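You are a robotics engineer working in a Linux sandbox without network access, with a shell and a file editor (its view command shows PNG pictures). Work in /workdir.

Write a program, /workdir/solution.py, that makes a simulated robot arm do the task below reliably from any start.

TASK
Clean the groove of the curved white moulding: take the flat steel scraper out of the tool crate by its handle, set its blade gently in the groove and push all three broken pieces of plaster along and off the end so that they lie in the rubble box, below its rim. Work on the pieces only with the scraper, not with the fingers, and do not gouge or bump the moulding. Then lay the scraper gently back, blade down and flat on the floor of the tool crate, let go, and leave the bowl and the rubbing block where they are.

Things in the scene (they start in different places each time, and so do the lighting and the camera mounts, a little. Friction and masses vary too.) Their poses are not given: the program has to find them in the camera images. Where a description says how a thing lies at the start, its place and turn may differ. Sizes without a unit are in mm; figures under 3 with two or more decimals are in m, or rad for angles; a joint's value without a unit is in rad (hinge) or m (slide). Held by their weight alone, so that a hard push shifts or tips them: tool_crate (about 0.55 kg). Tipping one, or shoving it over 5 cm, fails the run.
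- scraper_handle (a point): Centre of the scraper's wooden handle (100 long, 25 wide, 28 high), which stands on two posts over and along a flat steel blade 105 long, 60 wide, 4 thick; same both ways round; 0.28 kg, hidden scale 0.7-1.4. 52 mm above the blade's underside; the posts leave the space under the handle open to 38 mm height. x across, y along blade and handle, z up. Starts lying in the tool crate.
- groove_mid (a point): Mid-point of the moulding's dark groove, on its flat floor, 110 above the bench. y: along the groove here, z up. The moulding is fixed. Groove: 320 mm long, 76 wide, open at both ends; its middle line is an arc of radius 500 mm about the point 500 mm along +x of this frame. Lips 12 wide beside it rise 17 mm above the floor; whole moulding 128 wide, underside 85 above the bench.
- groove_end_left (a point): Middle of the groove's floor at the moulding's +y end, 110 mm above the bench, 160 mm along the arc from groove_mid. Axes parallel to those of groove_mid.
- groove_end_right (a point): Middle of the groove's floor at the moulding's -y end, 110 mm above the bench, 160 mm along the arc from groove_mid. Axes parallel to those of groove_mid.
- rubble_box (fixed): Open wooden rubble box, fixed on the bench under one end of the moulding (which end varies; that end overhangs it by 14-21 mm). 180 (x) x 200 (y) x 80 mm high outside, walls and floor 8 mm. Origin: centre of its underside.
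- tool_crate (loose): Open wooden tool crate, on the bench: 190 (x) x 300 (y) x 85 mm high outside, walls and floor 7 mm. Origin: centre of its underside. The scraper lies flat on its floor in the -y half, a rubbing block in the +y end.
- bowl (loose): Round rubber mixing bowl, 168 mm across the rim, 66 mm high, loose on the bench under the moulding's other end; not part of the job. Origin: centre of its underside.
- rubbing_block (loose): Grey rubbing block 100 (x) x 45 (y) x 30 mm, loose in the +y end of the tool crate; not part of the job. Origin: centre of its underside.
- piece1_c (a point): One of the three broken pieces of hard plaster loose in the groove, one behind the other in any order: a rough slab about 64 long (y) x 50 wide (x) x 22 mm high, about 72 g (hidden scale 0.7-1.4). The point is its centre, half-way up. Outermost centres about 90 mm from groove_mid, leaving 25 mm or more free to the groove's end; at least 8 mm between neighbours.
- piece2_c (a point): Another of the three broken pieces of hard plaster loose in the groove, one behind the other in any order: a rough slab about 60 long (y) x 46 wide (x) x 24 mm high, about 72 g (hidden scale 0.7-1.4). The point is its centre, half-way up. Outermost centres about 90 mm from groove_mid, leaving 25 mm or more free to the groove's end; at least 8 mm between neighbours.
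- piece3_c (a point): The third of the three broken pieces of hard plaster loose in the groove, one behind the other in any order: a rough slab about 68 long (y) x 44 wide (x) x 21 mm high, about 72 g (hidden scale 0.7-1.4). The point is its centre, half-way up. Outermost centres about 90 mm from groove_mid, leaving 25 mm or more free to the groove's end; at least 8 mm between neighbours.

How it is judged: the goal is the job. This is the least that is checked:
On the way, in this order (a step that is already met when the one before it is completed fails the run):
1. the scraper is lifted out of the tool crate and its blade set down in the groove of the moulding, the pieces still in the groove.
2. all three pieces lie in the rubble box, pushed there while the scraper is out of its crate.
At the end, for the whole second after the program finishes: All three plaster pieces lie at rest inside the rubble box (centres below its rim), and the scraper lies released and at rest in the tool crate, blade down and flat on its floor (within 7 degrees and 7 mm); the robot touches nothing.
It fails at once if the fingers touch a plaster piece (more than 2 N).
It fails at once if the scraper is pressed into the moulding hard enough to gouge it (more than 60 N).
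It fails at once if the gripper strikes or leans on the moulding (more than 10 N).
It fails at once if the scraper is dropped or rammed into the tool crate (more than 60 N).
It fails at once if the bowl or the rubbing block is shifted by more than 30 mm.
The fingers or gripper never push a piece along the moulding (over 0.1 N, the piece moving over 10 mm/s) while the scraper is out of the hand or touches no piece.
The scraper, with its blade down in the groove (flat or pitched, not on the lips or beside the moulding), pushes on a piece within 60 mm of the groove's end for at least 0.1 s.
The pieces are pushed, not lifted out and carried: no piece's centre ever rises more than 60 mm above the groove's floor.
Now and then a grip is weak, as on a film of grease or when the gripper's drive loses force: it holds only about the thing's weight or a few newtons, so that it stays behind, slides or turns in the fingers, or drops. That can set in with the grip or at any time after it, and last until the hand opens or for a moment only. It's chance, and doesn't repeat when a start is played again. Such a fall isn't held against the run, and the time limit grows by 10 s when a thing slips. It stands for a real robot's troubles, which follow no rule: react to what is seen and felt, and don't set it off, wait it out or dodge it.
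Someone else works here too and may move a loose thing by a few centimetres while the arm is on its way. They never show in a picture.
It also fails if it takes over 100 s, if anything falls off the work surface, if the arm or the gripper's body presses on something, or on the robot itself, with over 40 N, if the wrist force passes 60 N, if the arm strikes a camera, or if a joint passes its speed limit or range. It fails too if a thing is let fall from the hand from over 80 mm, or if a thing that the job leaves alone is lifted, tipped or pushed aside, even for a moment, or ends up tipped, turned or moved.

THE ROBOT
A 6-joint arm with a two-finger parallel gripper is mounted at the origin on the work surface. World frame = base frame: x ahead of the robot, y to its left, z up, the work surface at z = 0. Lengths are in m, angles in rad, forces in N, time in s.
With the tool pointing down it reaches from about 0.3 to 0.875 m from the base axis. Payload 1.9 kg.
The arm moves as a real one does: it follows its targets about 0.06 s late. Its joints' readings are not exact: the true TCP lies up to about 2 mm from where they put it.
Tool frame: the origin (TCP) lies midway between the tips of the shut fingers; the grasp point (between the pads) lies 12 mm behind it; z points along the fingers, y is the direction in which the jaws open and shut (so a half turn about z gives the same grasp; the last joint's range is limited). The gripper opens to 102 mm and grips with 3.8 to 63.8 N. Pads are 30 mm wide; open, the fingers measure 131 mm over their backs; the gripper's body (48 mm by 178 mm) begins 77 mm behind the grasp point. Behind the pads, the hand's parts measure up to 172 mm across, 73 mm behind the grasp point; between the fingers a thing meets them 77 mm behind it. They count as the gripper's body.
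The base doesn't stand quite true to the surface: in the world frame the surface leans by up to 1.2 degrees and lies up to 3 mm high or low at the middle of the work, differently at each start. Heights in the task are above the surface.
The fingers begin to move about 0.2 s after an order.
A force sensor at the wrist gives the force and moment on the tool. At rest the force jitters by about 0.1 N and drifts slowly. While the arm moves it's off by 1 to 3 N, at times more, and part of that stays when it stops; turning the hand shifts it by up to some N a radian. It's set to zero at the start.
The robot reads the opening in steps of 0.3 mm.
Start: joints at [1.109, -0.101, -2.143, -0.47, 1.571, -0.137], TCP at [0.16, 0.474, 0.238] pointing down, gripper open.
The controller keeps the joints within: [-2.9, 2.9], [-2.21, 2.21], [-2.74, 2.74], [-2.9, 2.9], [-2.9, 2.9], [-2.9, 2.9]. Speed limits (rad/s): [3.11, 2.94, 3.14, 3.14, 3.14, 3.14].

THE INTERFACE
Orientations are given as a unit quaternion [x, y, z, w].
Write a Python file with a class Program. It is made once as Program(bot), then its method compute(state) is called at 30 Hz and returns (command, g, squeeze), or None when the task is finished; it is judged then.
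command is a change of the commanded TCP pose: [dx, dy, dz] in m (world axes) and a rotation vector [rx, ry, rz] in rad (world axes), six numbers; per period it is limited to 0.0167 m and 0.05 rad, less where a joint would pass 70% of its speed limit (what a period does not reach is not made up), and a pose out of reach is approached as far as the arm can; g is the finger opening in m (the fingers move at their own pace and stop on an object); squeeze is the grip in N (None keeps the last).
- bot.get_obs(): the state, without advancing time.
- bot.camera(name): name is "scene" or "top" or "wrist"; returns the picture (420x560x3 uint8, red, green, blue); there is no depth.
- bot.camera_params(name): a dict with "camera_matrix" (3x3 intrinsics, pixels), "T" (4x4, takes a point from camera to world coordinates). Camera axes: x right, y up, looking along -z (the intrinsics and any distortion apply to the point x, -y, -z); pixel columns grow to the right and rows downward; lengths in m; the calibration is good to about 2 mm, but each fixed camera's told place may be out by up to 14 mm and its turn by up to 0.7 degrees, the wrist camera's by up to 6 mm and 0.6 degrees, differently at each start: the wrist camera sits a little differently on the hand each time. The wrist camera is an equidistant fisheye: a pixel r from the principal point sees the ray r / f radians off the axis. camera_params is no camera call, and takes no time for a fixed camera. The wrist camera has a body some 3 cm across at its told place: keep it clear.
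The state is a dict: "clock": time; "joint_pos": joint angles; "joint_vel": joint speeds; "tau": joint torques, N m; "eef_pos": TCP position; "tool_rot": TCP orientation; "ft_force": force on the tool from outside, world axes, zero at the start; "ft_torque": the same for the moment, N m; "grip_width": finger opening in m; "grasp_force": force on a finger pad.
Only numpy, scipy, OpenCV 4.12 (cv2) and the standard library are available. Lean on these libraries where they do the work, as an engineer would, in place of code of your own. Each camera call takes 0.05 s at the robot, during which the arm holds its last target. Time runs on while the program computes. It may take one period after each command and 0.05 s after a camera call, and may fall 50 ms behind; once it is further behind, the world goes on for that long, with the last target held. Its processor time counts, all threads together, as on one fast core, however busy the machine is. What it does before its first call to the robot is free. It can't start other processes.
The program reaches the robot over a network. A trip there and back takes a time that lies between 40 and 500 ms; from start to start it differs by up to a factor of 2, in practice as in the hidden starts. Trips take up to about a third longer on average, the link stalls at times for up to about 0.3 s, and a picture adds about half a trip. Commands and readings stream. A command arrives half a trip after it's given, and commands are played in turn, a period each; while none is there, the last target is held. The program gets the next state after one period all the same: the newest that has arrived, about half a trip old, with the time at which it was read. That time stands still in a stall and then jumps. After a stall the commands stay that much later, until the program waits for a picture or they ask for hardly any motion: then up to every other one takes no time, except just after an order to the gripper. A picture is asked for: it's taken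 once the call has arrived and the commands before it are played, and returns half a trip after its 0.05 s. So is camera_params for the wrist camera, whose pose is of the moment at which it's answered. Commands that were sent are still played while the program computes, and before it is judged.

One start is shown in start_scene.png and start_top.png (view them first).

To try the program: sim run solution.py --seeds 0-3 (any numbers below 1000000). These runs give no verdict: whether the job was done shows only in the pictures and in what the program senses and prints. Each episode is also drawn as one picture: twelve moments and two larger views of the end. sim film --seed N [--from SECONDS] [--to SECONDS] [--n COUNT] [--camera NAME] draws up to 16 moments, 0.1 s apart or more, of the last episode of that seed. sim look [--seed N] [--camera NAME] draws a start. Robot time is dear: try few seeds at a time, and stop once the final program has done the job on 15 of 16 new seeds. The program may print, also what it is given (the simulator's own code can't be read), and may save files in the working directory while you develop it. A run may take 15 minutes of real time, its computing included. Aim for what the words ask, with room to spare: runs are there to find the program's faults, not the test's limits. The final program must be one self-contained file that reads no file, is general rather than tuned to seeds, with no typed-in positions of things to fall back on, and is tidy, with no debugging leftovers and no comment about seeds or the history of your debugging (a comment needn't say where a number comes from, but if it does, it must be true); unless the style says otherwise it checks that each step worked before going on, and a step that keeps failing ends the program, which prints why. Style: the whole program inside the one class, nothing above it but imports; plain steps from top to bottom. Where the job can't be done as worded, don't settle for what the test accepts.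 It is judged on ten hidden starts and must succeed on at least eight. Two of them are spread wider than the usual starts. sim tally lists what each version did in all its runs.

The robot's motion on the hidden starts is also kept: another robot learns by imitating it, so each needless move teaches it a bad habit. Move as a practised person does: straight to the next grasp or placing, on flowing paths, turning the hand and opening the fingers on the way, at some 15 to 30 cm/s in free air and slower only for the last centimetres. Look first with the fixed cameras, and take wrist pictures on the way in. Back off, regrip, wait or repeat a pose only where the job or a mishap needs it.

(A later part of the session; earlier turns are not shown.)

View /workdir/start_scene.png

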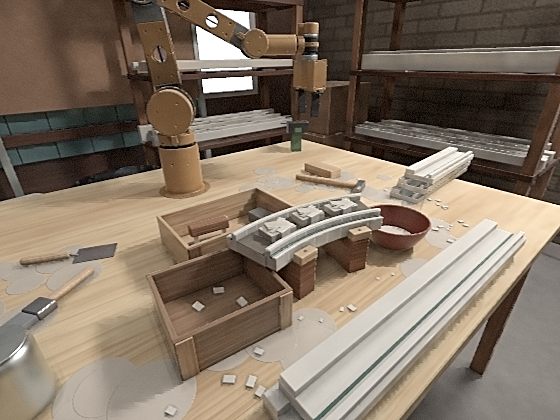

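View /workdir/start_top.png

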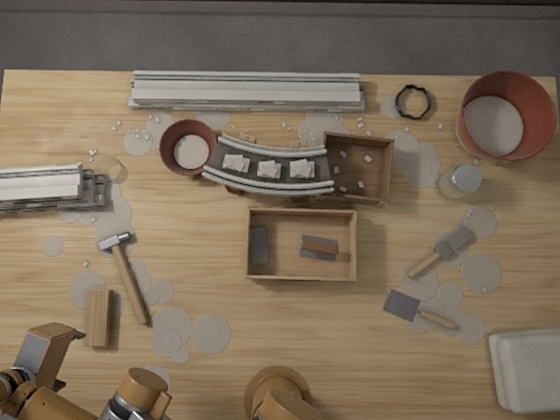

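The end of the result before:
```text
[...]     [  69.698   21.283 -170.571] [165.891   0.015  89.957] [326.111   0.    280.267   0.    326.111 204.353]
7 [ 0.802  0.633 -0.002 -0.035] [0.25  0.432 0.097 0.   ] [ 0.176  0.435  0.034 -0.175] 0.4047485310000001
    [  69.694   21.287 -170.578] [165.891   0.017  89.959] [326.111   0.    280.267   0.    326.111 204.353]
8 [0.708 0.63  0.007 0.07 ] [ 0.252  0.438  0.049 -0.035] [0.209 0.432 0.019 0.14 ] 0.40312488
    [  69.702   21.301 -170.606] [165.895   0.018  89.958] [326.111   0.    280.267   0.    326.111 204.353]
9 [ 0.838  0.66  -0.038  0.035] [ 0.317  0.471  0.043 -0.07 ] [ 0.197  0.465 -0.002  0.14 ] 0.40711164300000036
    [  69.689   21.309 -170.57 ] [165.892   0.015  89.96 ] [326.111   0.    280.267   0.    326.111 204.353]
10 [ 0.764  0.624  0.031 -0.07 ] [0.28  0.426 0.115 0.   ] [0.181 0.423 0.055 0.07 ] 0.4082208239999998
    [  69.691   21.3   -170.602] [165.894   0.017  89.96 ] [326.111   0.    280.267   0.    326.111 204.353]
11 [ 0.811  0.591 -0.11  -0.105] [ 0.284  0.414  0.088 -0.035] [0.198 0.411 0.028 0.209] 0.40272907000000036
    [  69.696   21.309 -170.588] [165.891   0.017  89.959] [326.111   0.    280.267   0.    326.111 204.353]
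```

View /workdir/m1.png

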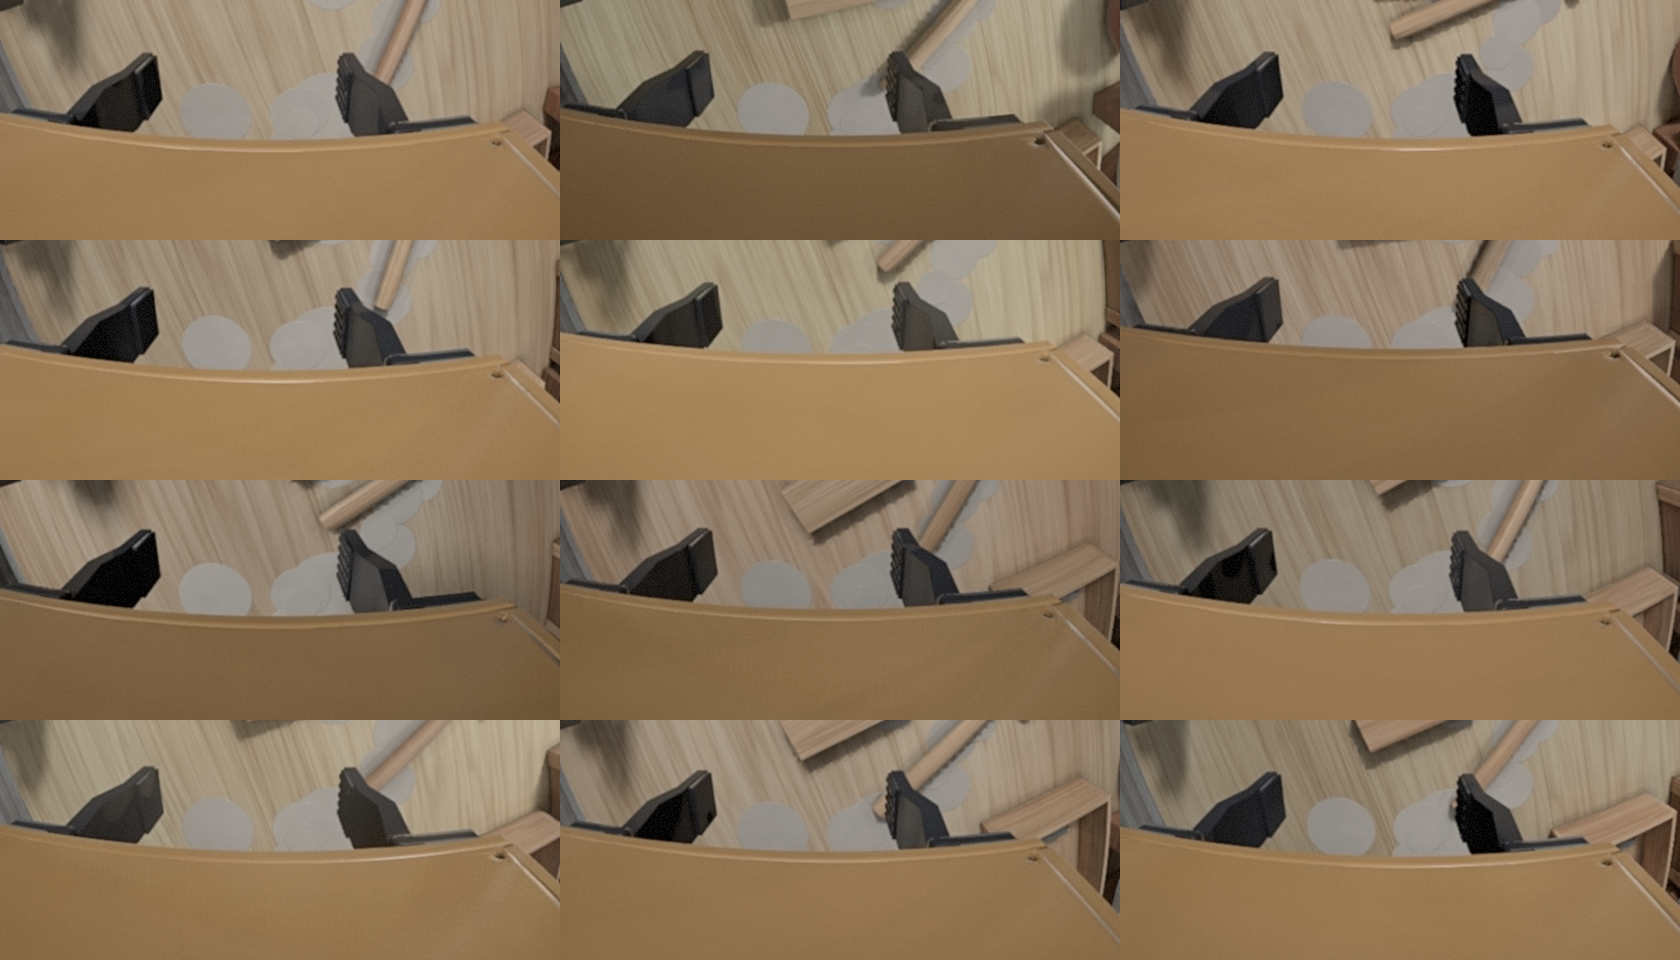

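```bash
cd /workdir; sed '/^if __name__/,$d' coarse.py > ex1.py; cat >> ex1.py <<'E'
from scipy.spatial.transform import Rotation as R
class Program:
    def __init__(s,bot): s.bot=bot; s.gen=s.run(); s.log=[]; s.pics=[]; s.g=.102
    def compute(s,st):
        s.st=st; r=next(s.gen,None); s.log.append((st,s.p.copy()))
        if r is None: pickle.dump((s.pics,s.log),open('/workdir/data/e_%d.pkl'%s.k,'wb')); print(s.k)
        return r
    def go(s,p,yaw,T):
        p0,r0=s.p,s.r; dr=(R.from_euler('xz',[np.pi,np.pi/2+yaw])*r0.inv()).as_rotvec(); n=int(T*30); u0=0
        for i in range(1,n+1):
            t=i/n;u=t**3*(10-15*t+6*t*t); s.p=p0+u*(np.array(p)-p0); s.r=R.from_rotvec(u*dr)*r0
            yield np.r_[(u-u0)*(np.array(p)-p0),(u-u0)*dr],s.g,20; u0=u
    def pic(s,n):
        im=s.bot.camera(n); st=s.bot.get_obs(); s.pics.append((n,im,s.bot.camera_params(n),st,s.bot.get_obs(),s.p.copy(),s.r.as_quat()))
    def run(s):
        s.p=s.st['eef_pos'].copy(); s.r=R.from_quat(s.st['tool_rot'])
        s.pic('top'); s.pic('scene'); _,im,p=s.pics[0][:3]; s.k=int(im.sum())
        m,c,b=[a[1:] for a in coarse(im,p['camera_matrix'],p['T'])]
        yield from s.go([(m[0]+b[0])/2+.01,m[1]+.04,.27],0,2); s.pic('wrist')
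        s.g=.07
        yield from s.go([b[0],b[1],.125],b[2],1.2); s.pic('wrist'); s.pic('scene')
        yield from s.go([b[0],b[1],.22],b[2],.7)
        s.g=.025
        yield from s.go([m[0]+.04-.19*m[2],m[1]+.19,.19],m[2]-.38,1.6); s.pic('wrist')
        yield from s.go([m[0]+.04+.19*m[2],m[1]-.19,.19],m[2]+.38,1.8); s.pic('wrist'); s.pic('top')
E
sim run ex1.py --seeds 0-3; ls data
```

```text
seed 0: ran (13.97 s, 0.46 s of it while the program computed)
  peaks (forces smoothed over 0.04 s; joint_speed as a share of its limit): {'wrist_N': 1.43, 'joint_speed': 0.45}
  printed:
    71073681
seed 1: ran (12.73 s, 0.47 s of it while the program computed)
  peaks (forces smoothed over 0.04 s; joint_speed as a share of its limit): {'wrist_N': 1.47, 'joint_speed': 0.44}
  printed:
    71856381
seed 2: ran (15.02 s, 0.46 s of it while the program computed)
  peaks (forces smoothed over 0.04 s; joint_speed as a share of its limit): {'wrist_N': 1.51, 'joint_speed': 0.47}
  printed:
    71525421
seed 3: ran (13.94 s, 0.47 s of it while the program computed)
  peaks (forces smoothed over 0.04 s; joint_speed as a share of its limit): {'wrist_N': 1.45, 'joint_speed': 0.48}
  printed:
    70190075
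seed 0 drawn, picture: /workdir/pics/film_16_0.png
seed 1 drawn, picture: /workdir/pics/film_16_1.png
seed 2 drawn, picture: /workdir/pics/film_16_2.png
seed 3 drawn, picture: /workdir/pics/film_16_3.png
4 run
e_70190075.pkl
e_71073681.pkl
e_71525421.pkl
e_71856381.pkl
s0.pkl
s1.pkl
s10.pkl
s11.pkl
s2.pkl
s3.pkl
s4.pkl
s5.pkl
s6.pkl
s7.pkl
s8.pkl
s9.pkl
```

```bash
cd /workdir; i=0; for k in 71073681 71856381 71525421 70190075; do mv data/e_$k.pkl data/e$i.pkl; i=$((i+1)); done
python3 - <<'E'
import pickle,numpy as np,cv2
np.set_printoptions(precision=2,suppress=True,linewidth=150)
D=[pickle.load(open(f'/workdir/data/e{i}.pkl','rb')) for i in range(4)]
def mosaic(L,c): return np.vstack([np.hstack(L[i:i+c]) for i in range(0,len(L),c)])
cv2.imwrite('/workdir/m1.png',mosaic([p[1][:340,:,::-1] for d in D for p in d[0] if p[0]=='wrist'],4))
cv2.imwrite('/workdir/m2.png',mosaic([cv2.resize(p[1][:340,:,::-1],None,fx=1.8,fy=1.8,interpolation=cv2.INTER_CUBIC) for p in D[0][0] if p[0]=='wrist'],2))
for p in D[2][0]: print(p[0],p[3]['clock'],p[4]['clock'],(p[3]['eef_pos']-p[5])*1e3,(p[4]['eef_pos']-p[5])*1e3)
for st,p in D[2][1][::6]: print(round(st['clock'],2),(st['eef_pos']-p)*1e3,st['ft_force'],st['ft_torque'],st['grip_width'])
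E
```

View /workdir/m1.png

View /workdir/m2.png

```text
top 0.4 0.4 [0.01 0.01 0.01] [0.01 0.01 0.01]
scene 0.9583 0.9583 [0.02 0.01 0.02] [0.02 0.01 0.02]
wrist 4.0 4.35 [-13.89  16.76  -0.64] [-13.56  16.77  -0.58]
wrist 6.125 6.475 [-13.52  16.64  -0.73] [-13.51  16.72  -0.71]
scene 7.05 7.05 [-13.42  16.7   -0.64] [-13.42  16.7   -0.64]
wrist 9.925 10.275 [-13.72  17.08  -0.49] [-13.5   16.7   -0.31]
wrist 12.6417 12.9833 [-13.67  16.48  -0.41] [-13.56  16.67  -0.78]
top 13.55 13.55 [-13.53  16.66  -0.82] [-13.53  16.66  -0.82]
0.0 [-0.02  0.02 -0.  ] [0. 0. 0.] [-0.  0.  0.] 0.10207000000000001
1.62 [-5.05  6.17 -0.41] [ 0.06 -0.08 -0.03] [0. 0. 0.] 0.10207000000000001
1.82 [-27.37  33.31  -2.26] [-0.06  0.    0.09] [ 0.    0.01 -0.  ] 0.10207000000000001
2.02 [-68.6   84.1   -5.19] [-1.35  1.36 -0.02] [ 0.05  0.04 -0.  ] 0.10207000000000001
2.22 [-113.51  137.78   -9.49] [-0.52  1.76 -1.35] [ 0.05  0.05 -0.01] 0.10207000000000001
2.42 [-143.7   174.44  -11.5 ] [-1.51  2.79  1.31] [ 0.05  0.04 -0.01] 0.10207000000000001
2.62 [-153.79  187.27  -10.97] [-0.38 -0.45  0.07] [ 0.01  0.02 -0.01] 0.10207000000000001
2.83 [-146.11  177.38  -10.09] [-3.45 -0.41 -3.14] [-0.01  0.01 -0.01] 0.10207000000000001
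3.02 [-122.66  147.43   -8.39] [ 0.46 -0.75 -0.1 ] [ 0.    0.01 -0.  ] 0.10207000000000001
3.22 [-78.54  92.82  -5.79] [ 0.48 -3.06 -0.85] [-0.06 -0.04  0.  ] 0.10207000000000001
3.42 [-38.7   43.95  -3.76] [ 0.37 -0.47  0.95] [-0.06 -0.04 -0.  ] 0.10207000000000001
4.56 [-7.9  21.68  7.05] [0.16 0.03 0.27] [-0.    0.01  0.  ] 0.10207000000000001
4.76 [12.89 39.79 35.85] [ 0.19 -0.01  0.2 ] [-0.01  0.01  0.  ] 0.10207000000000001
4.96 [41.43 64.82 74.49] [-0.32  0.21 -0.15] [ 0.04 -0.05 -0.01] 0.093766
5.15 [52.87 74.97 90.71] [-0.67 -0.99 -0.32] [ 0.02 -0.03  0.  ] 0.07058400000000001
5.35 [38.56 62.84 71.73] [ 0.42  0.68 -1.41] [ 0.01  0.   -0.  ] 0.069892
5.56 [ 9.17 36.94 31.51] [-2.55  1.37  0.04] [-0.03  0.03  0.  ] 0.069892
7.25 [-13.38  16.68 -20.54] [-0.04  0.07 -0.11] [-0.    0.01 -0.  ] 0.069892
7.45 [-13.37  16.68 -68.49] [ 0.07  0.01 -0.05] [-0.    0.01  0.01] 0.069892
7.64 [-15.45  17.35 -86.09] [ 0.33 -0.44 -0.96] [ 0.    0.01 -0.01] 0.069892
7.85 [-14.29  15.4  -34.7 ] [-2.16 -2.58 -0.19] [-0.01  0.    0.  ] 0.069892
8.04 [-25.36   0.51   2.76] [-0.4   0.81  1.27] [ 0.    0.02 -0.  ] 0.069892
8.25 [-58.15 -33.63   5.8 ] [0.02 0.03 0.02] [-0.03  0.02  0.01] 0.069892
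8.45 [-95.39 -74.51   9.96] [ 1.05 -2.25 -0.44] [-0.05  0.04  0.01] 0.037368
8.64 [-119.06 -101.04   13.57] [ 1.96 -1.79 -0.43] [-0.04  0.04 -0.  ] 0.025258
8.84 [-118.1   -99.11   12.69] [-2.54 -2.04  1.26] [-0.02  0.02  0.  ] 0.024912
9.05 [-91.46 -68.28   7.68] [-0.36 -1.28  0.86] [ 0. -0.  0.] 0.024912
9.25 [-54.11 -26.45   1.94] [ 1.06  1.75 -0.31] [ 0.04 -0.03  0.  ] 0.024912
10.38 [-13.56  18.07  -0.25] [-0.12 -0.09 -0.15] [-0.  0.  0.] 0.024912
10.57 [-14.67  34.59  -0.2 ] [ 0.03 -0.14 -0.25] [-0.    0.01 -0.  ] 0.024912
10.78 [-17.51  76.39  -0.2 ] [ 0.17  0.21 -0.27] [ 0.02  0.02 -0.01] 0.024912
10.97 [-21.53 130.28  -0.57] [0.13 1.43 0.57] [0.05 0.01 0.  ] 0.024912
11.18 [-24.45 171.27  -0.53] [-0.76  1.57 -0.21] [ 0.05  0.01 -0.01] 0.024912
11.38 [-25.31 184.69  -0.12] [ 0.03 -2.66 -0.59] [ 0.03  0.   -0.01] 0.024912
11.57 [-24.4 169.5   0.6] [ 1.22 -0.67 -0.07] [-0.01  0.01 -0.  ] 0.024912
11.78 [-21.18 121.68   0.73] [ 0.36 -0.29  0.78] [-0.04  0.01  0.01] 0.024912
11.97 [-17.71  67.69   0.18] [0.84 0.52 1.14] [-0.06  0.01  0.  ] 0.024912
```

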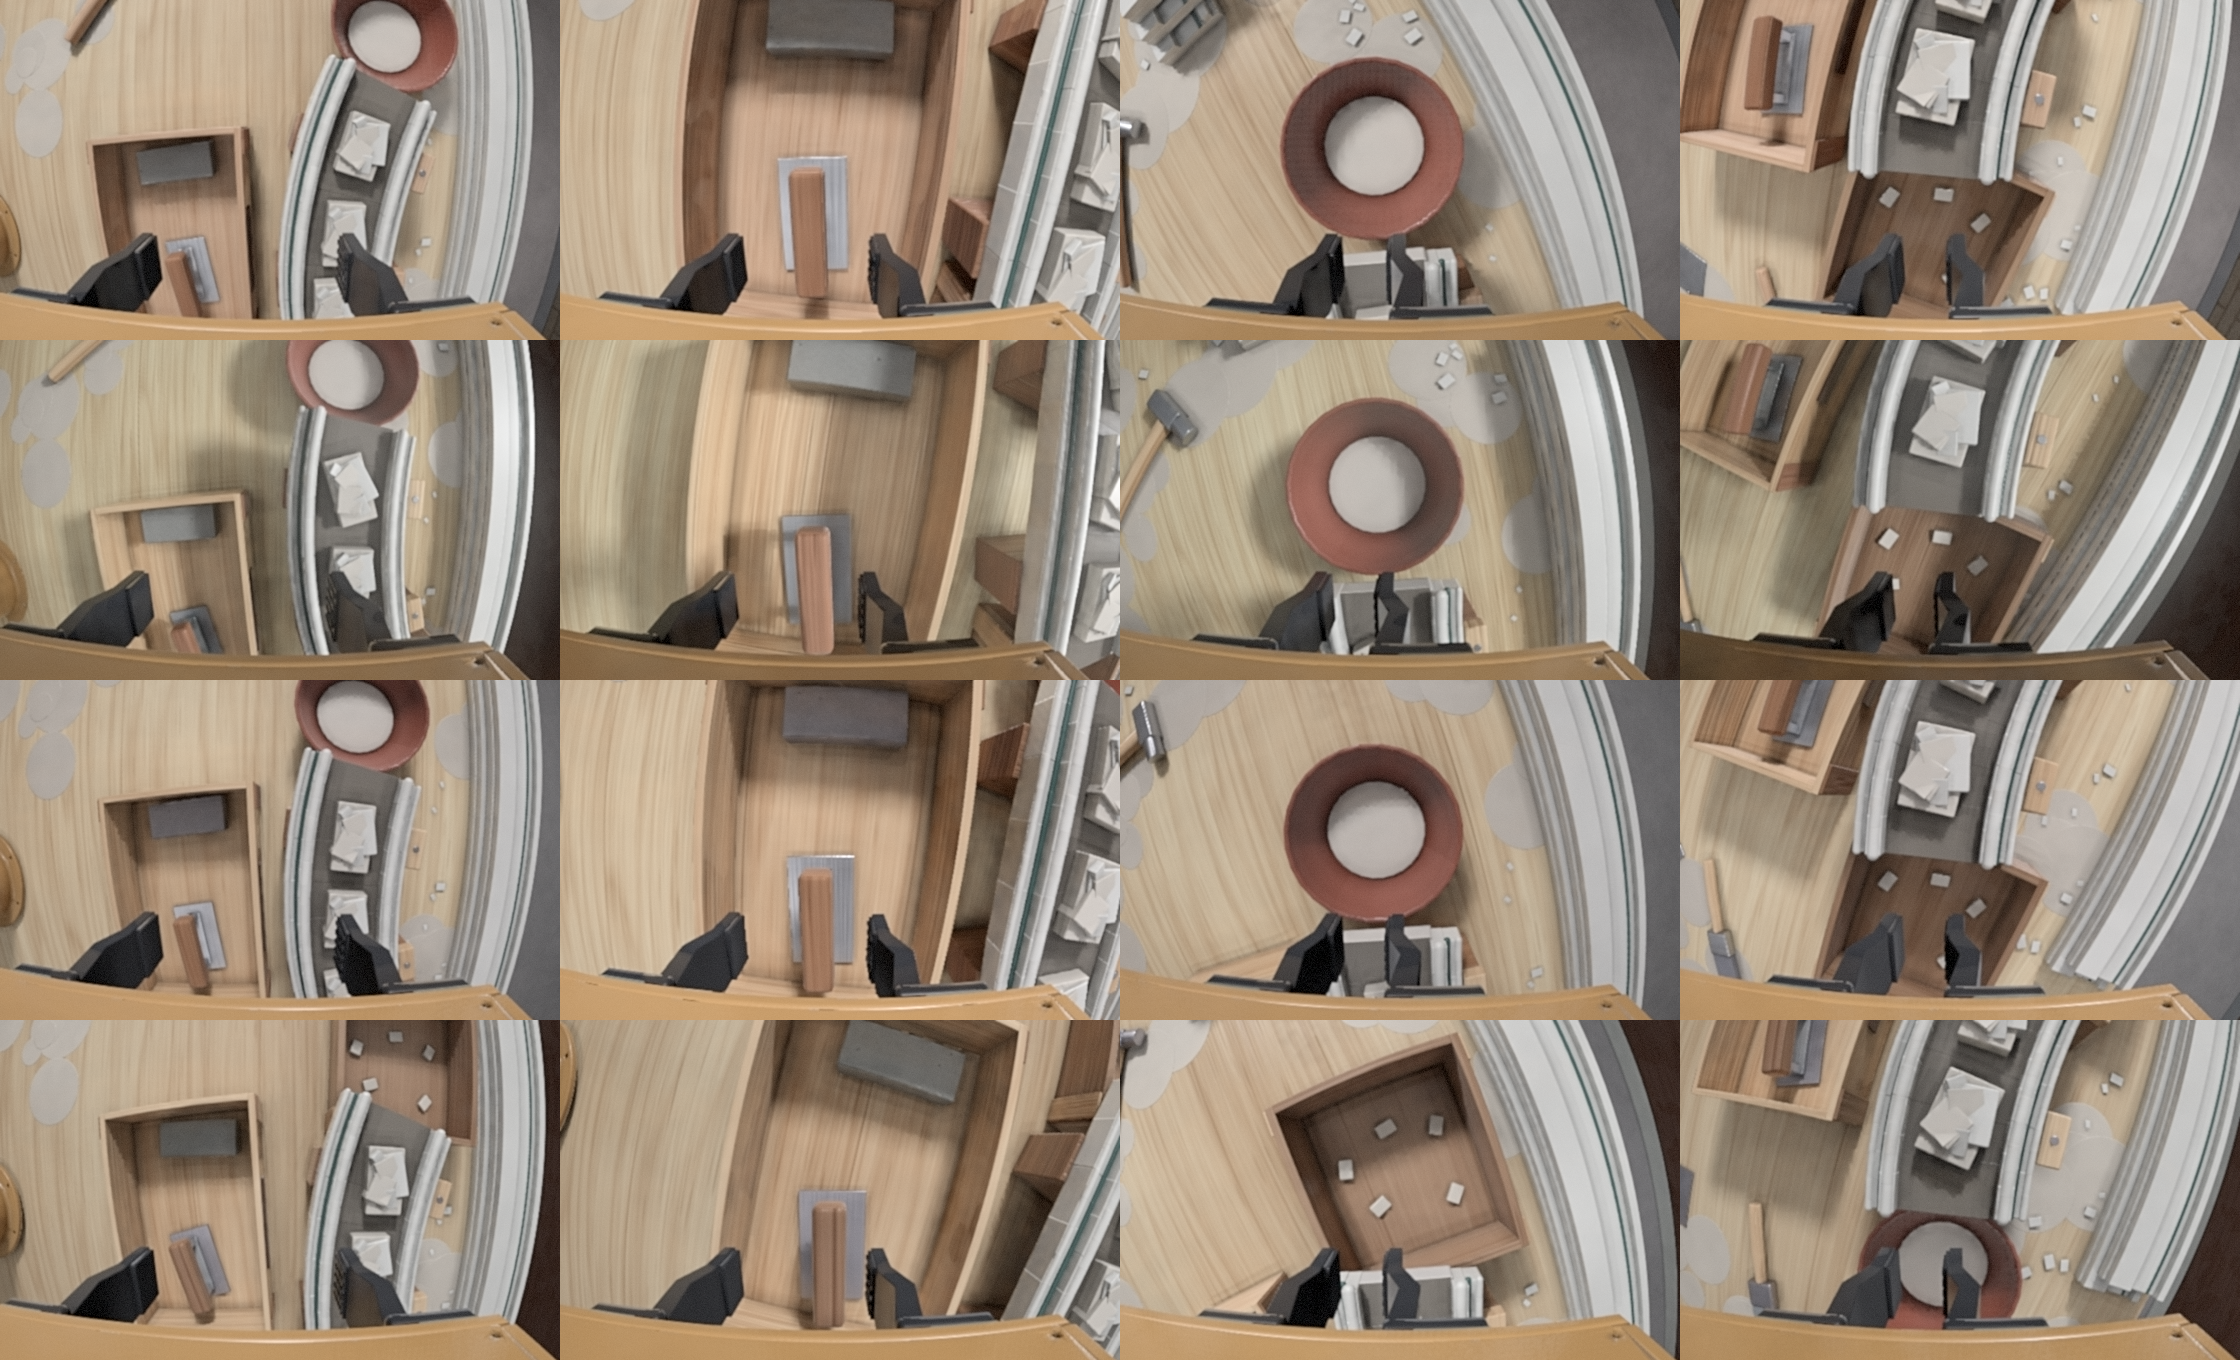

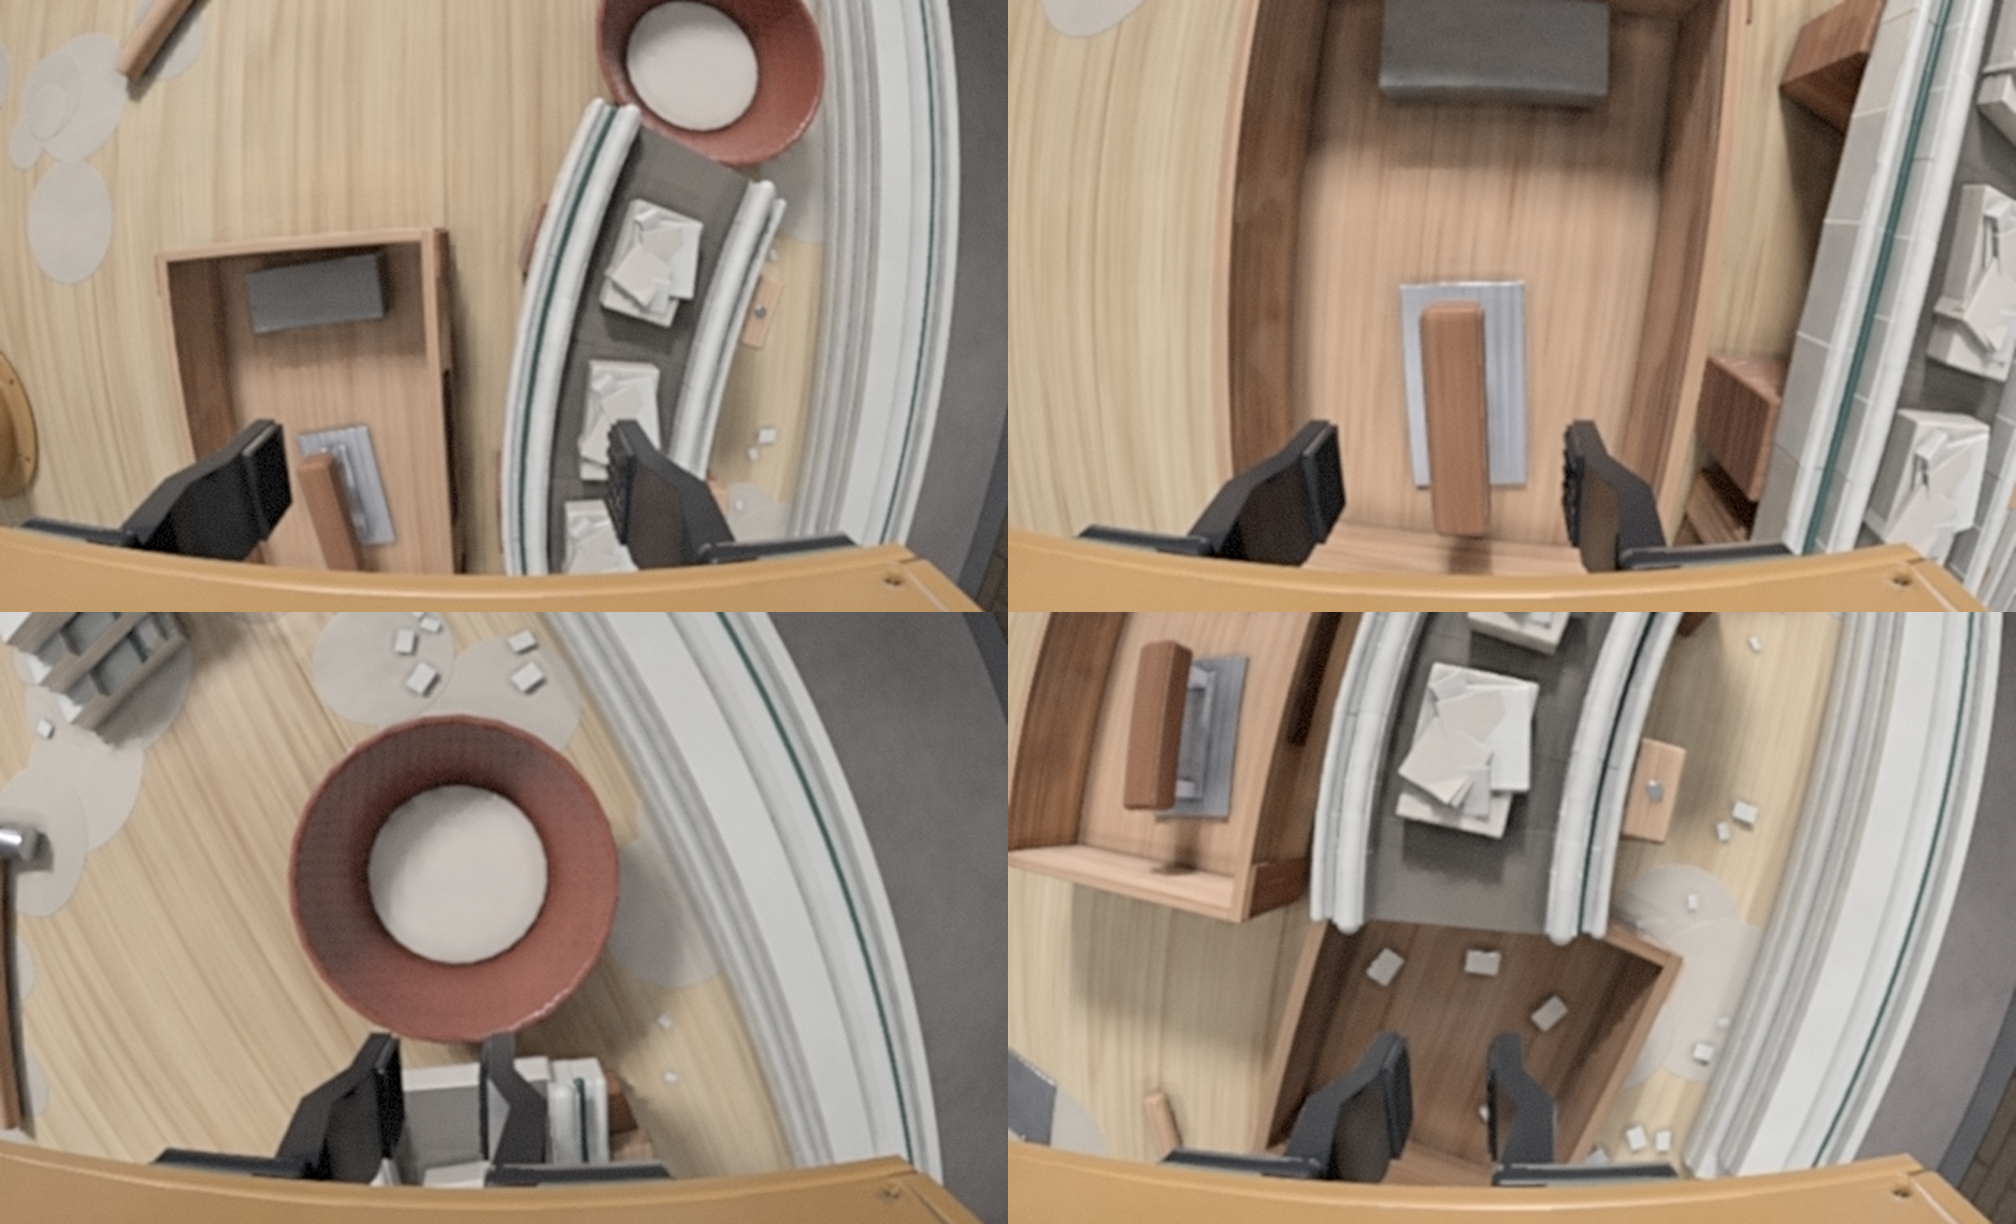

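```bash
cd /workdir; python3 - <<'E'
import pickle,numpy as np,cv2
D=[pickle.load(open(f'/workdir/data/e{i}.pkl','rb'))[0] for i in range(4)]
S=[pickle.load(open(f'/workdir/data/s{i}.pkl','rb')) for i in range(12)]
def z(im,x,y): return cv2.resize(im[y:y+100,x:x+180,::-1],None,fx=5,fy=5,interpolation=cv2.INTER_CUBIC)
L=[z(D[3][5][1],200,225),z(D[0][6][1],165,110),z(D[2][6][1],165,110),z(S[3]['scene'],170,215),z(S[4]['wrist'],40,215),z(S[4]['wrist'],300,215)]
cv2.imwrite('m1.png',np.vstack([np.hstack(L[i:i+2]) for i in (0,2,4)]))
E
```

View /workdir/m1.png

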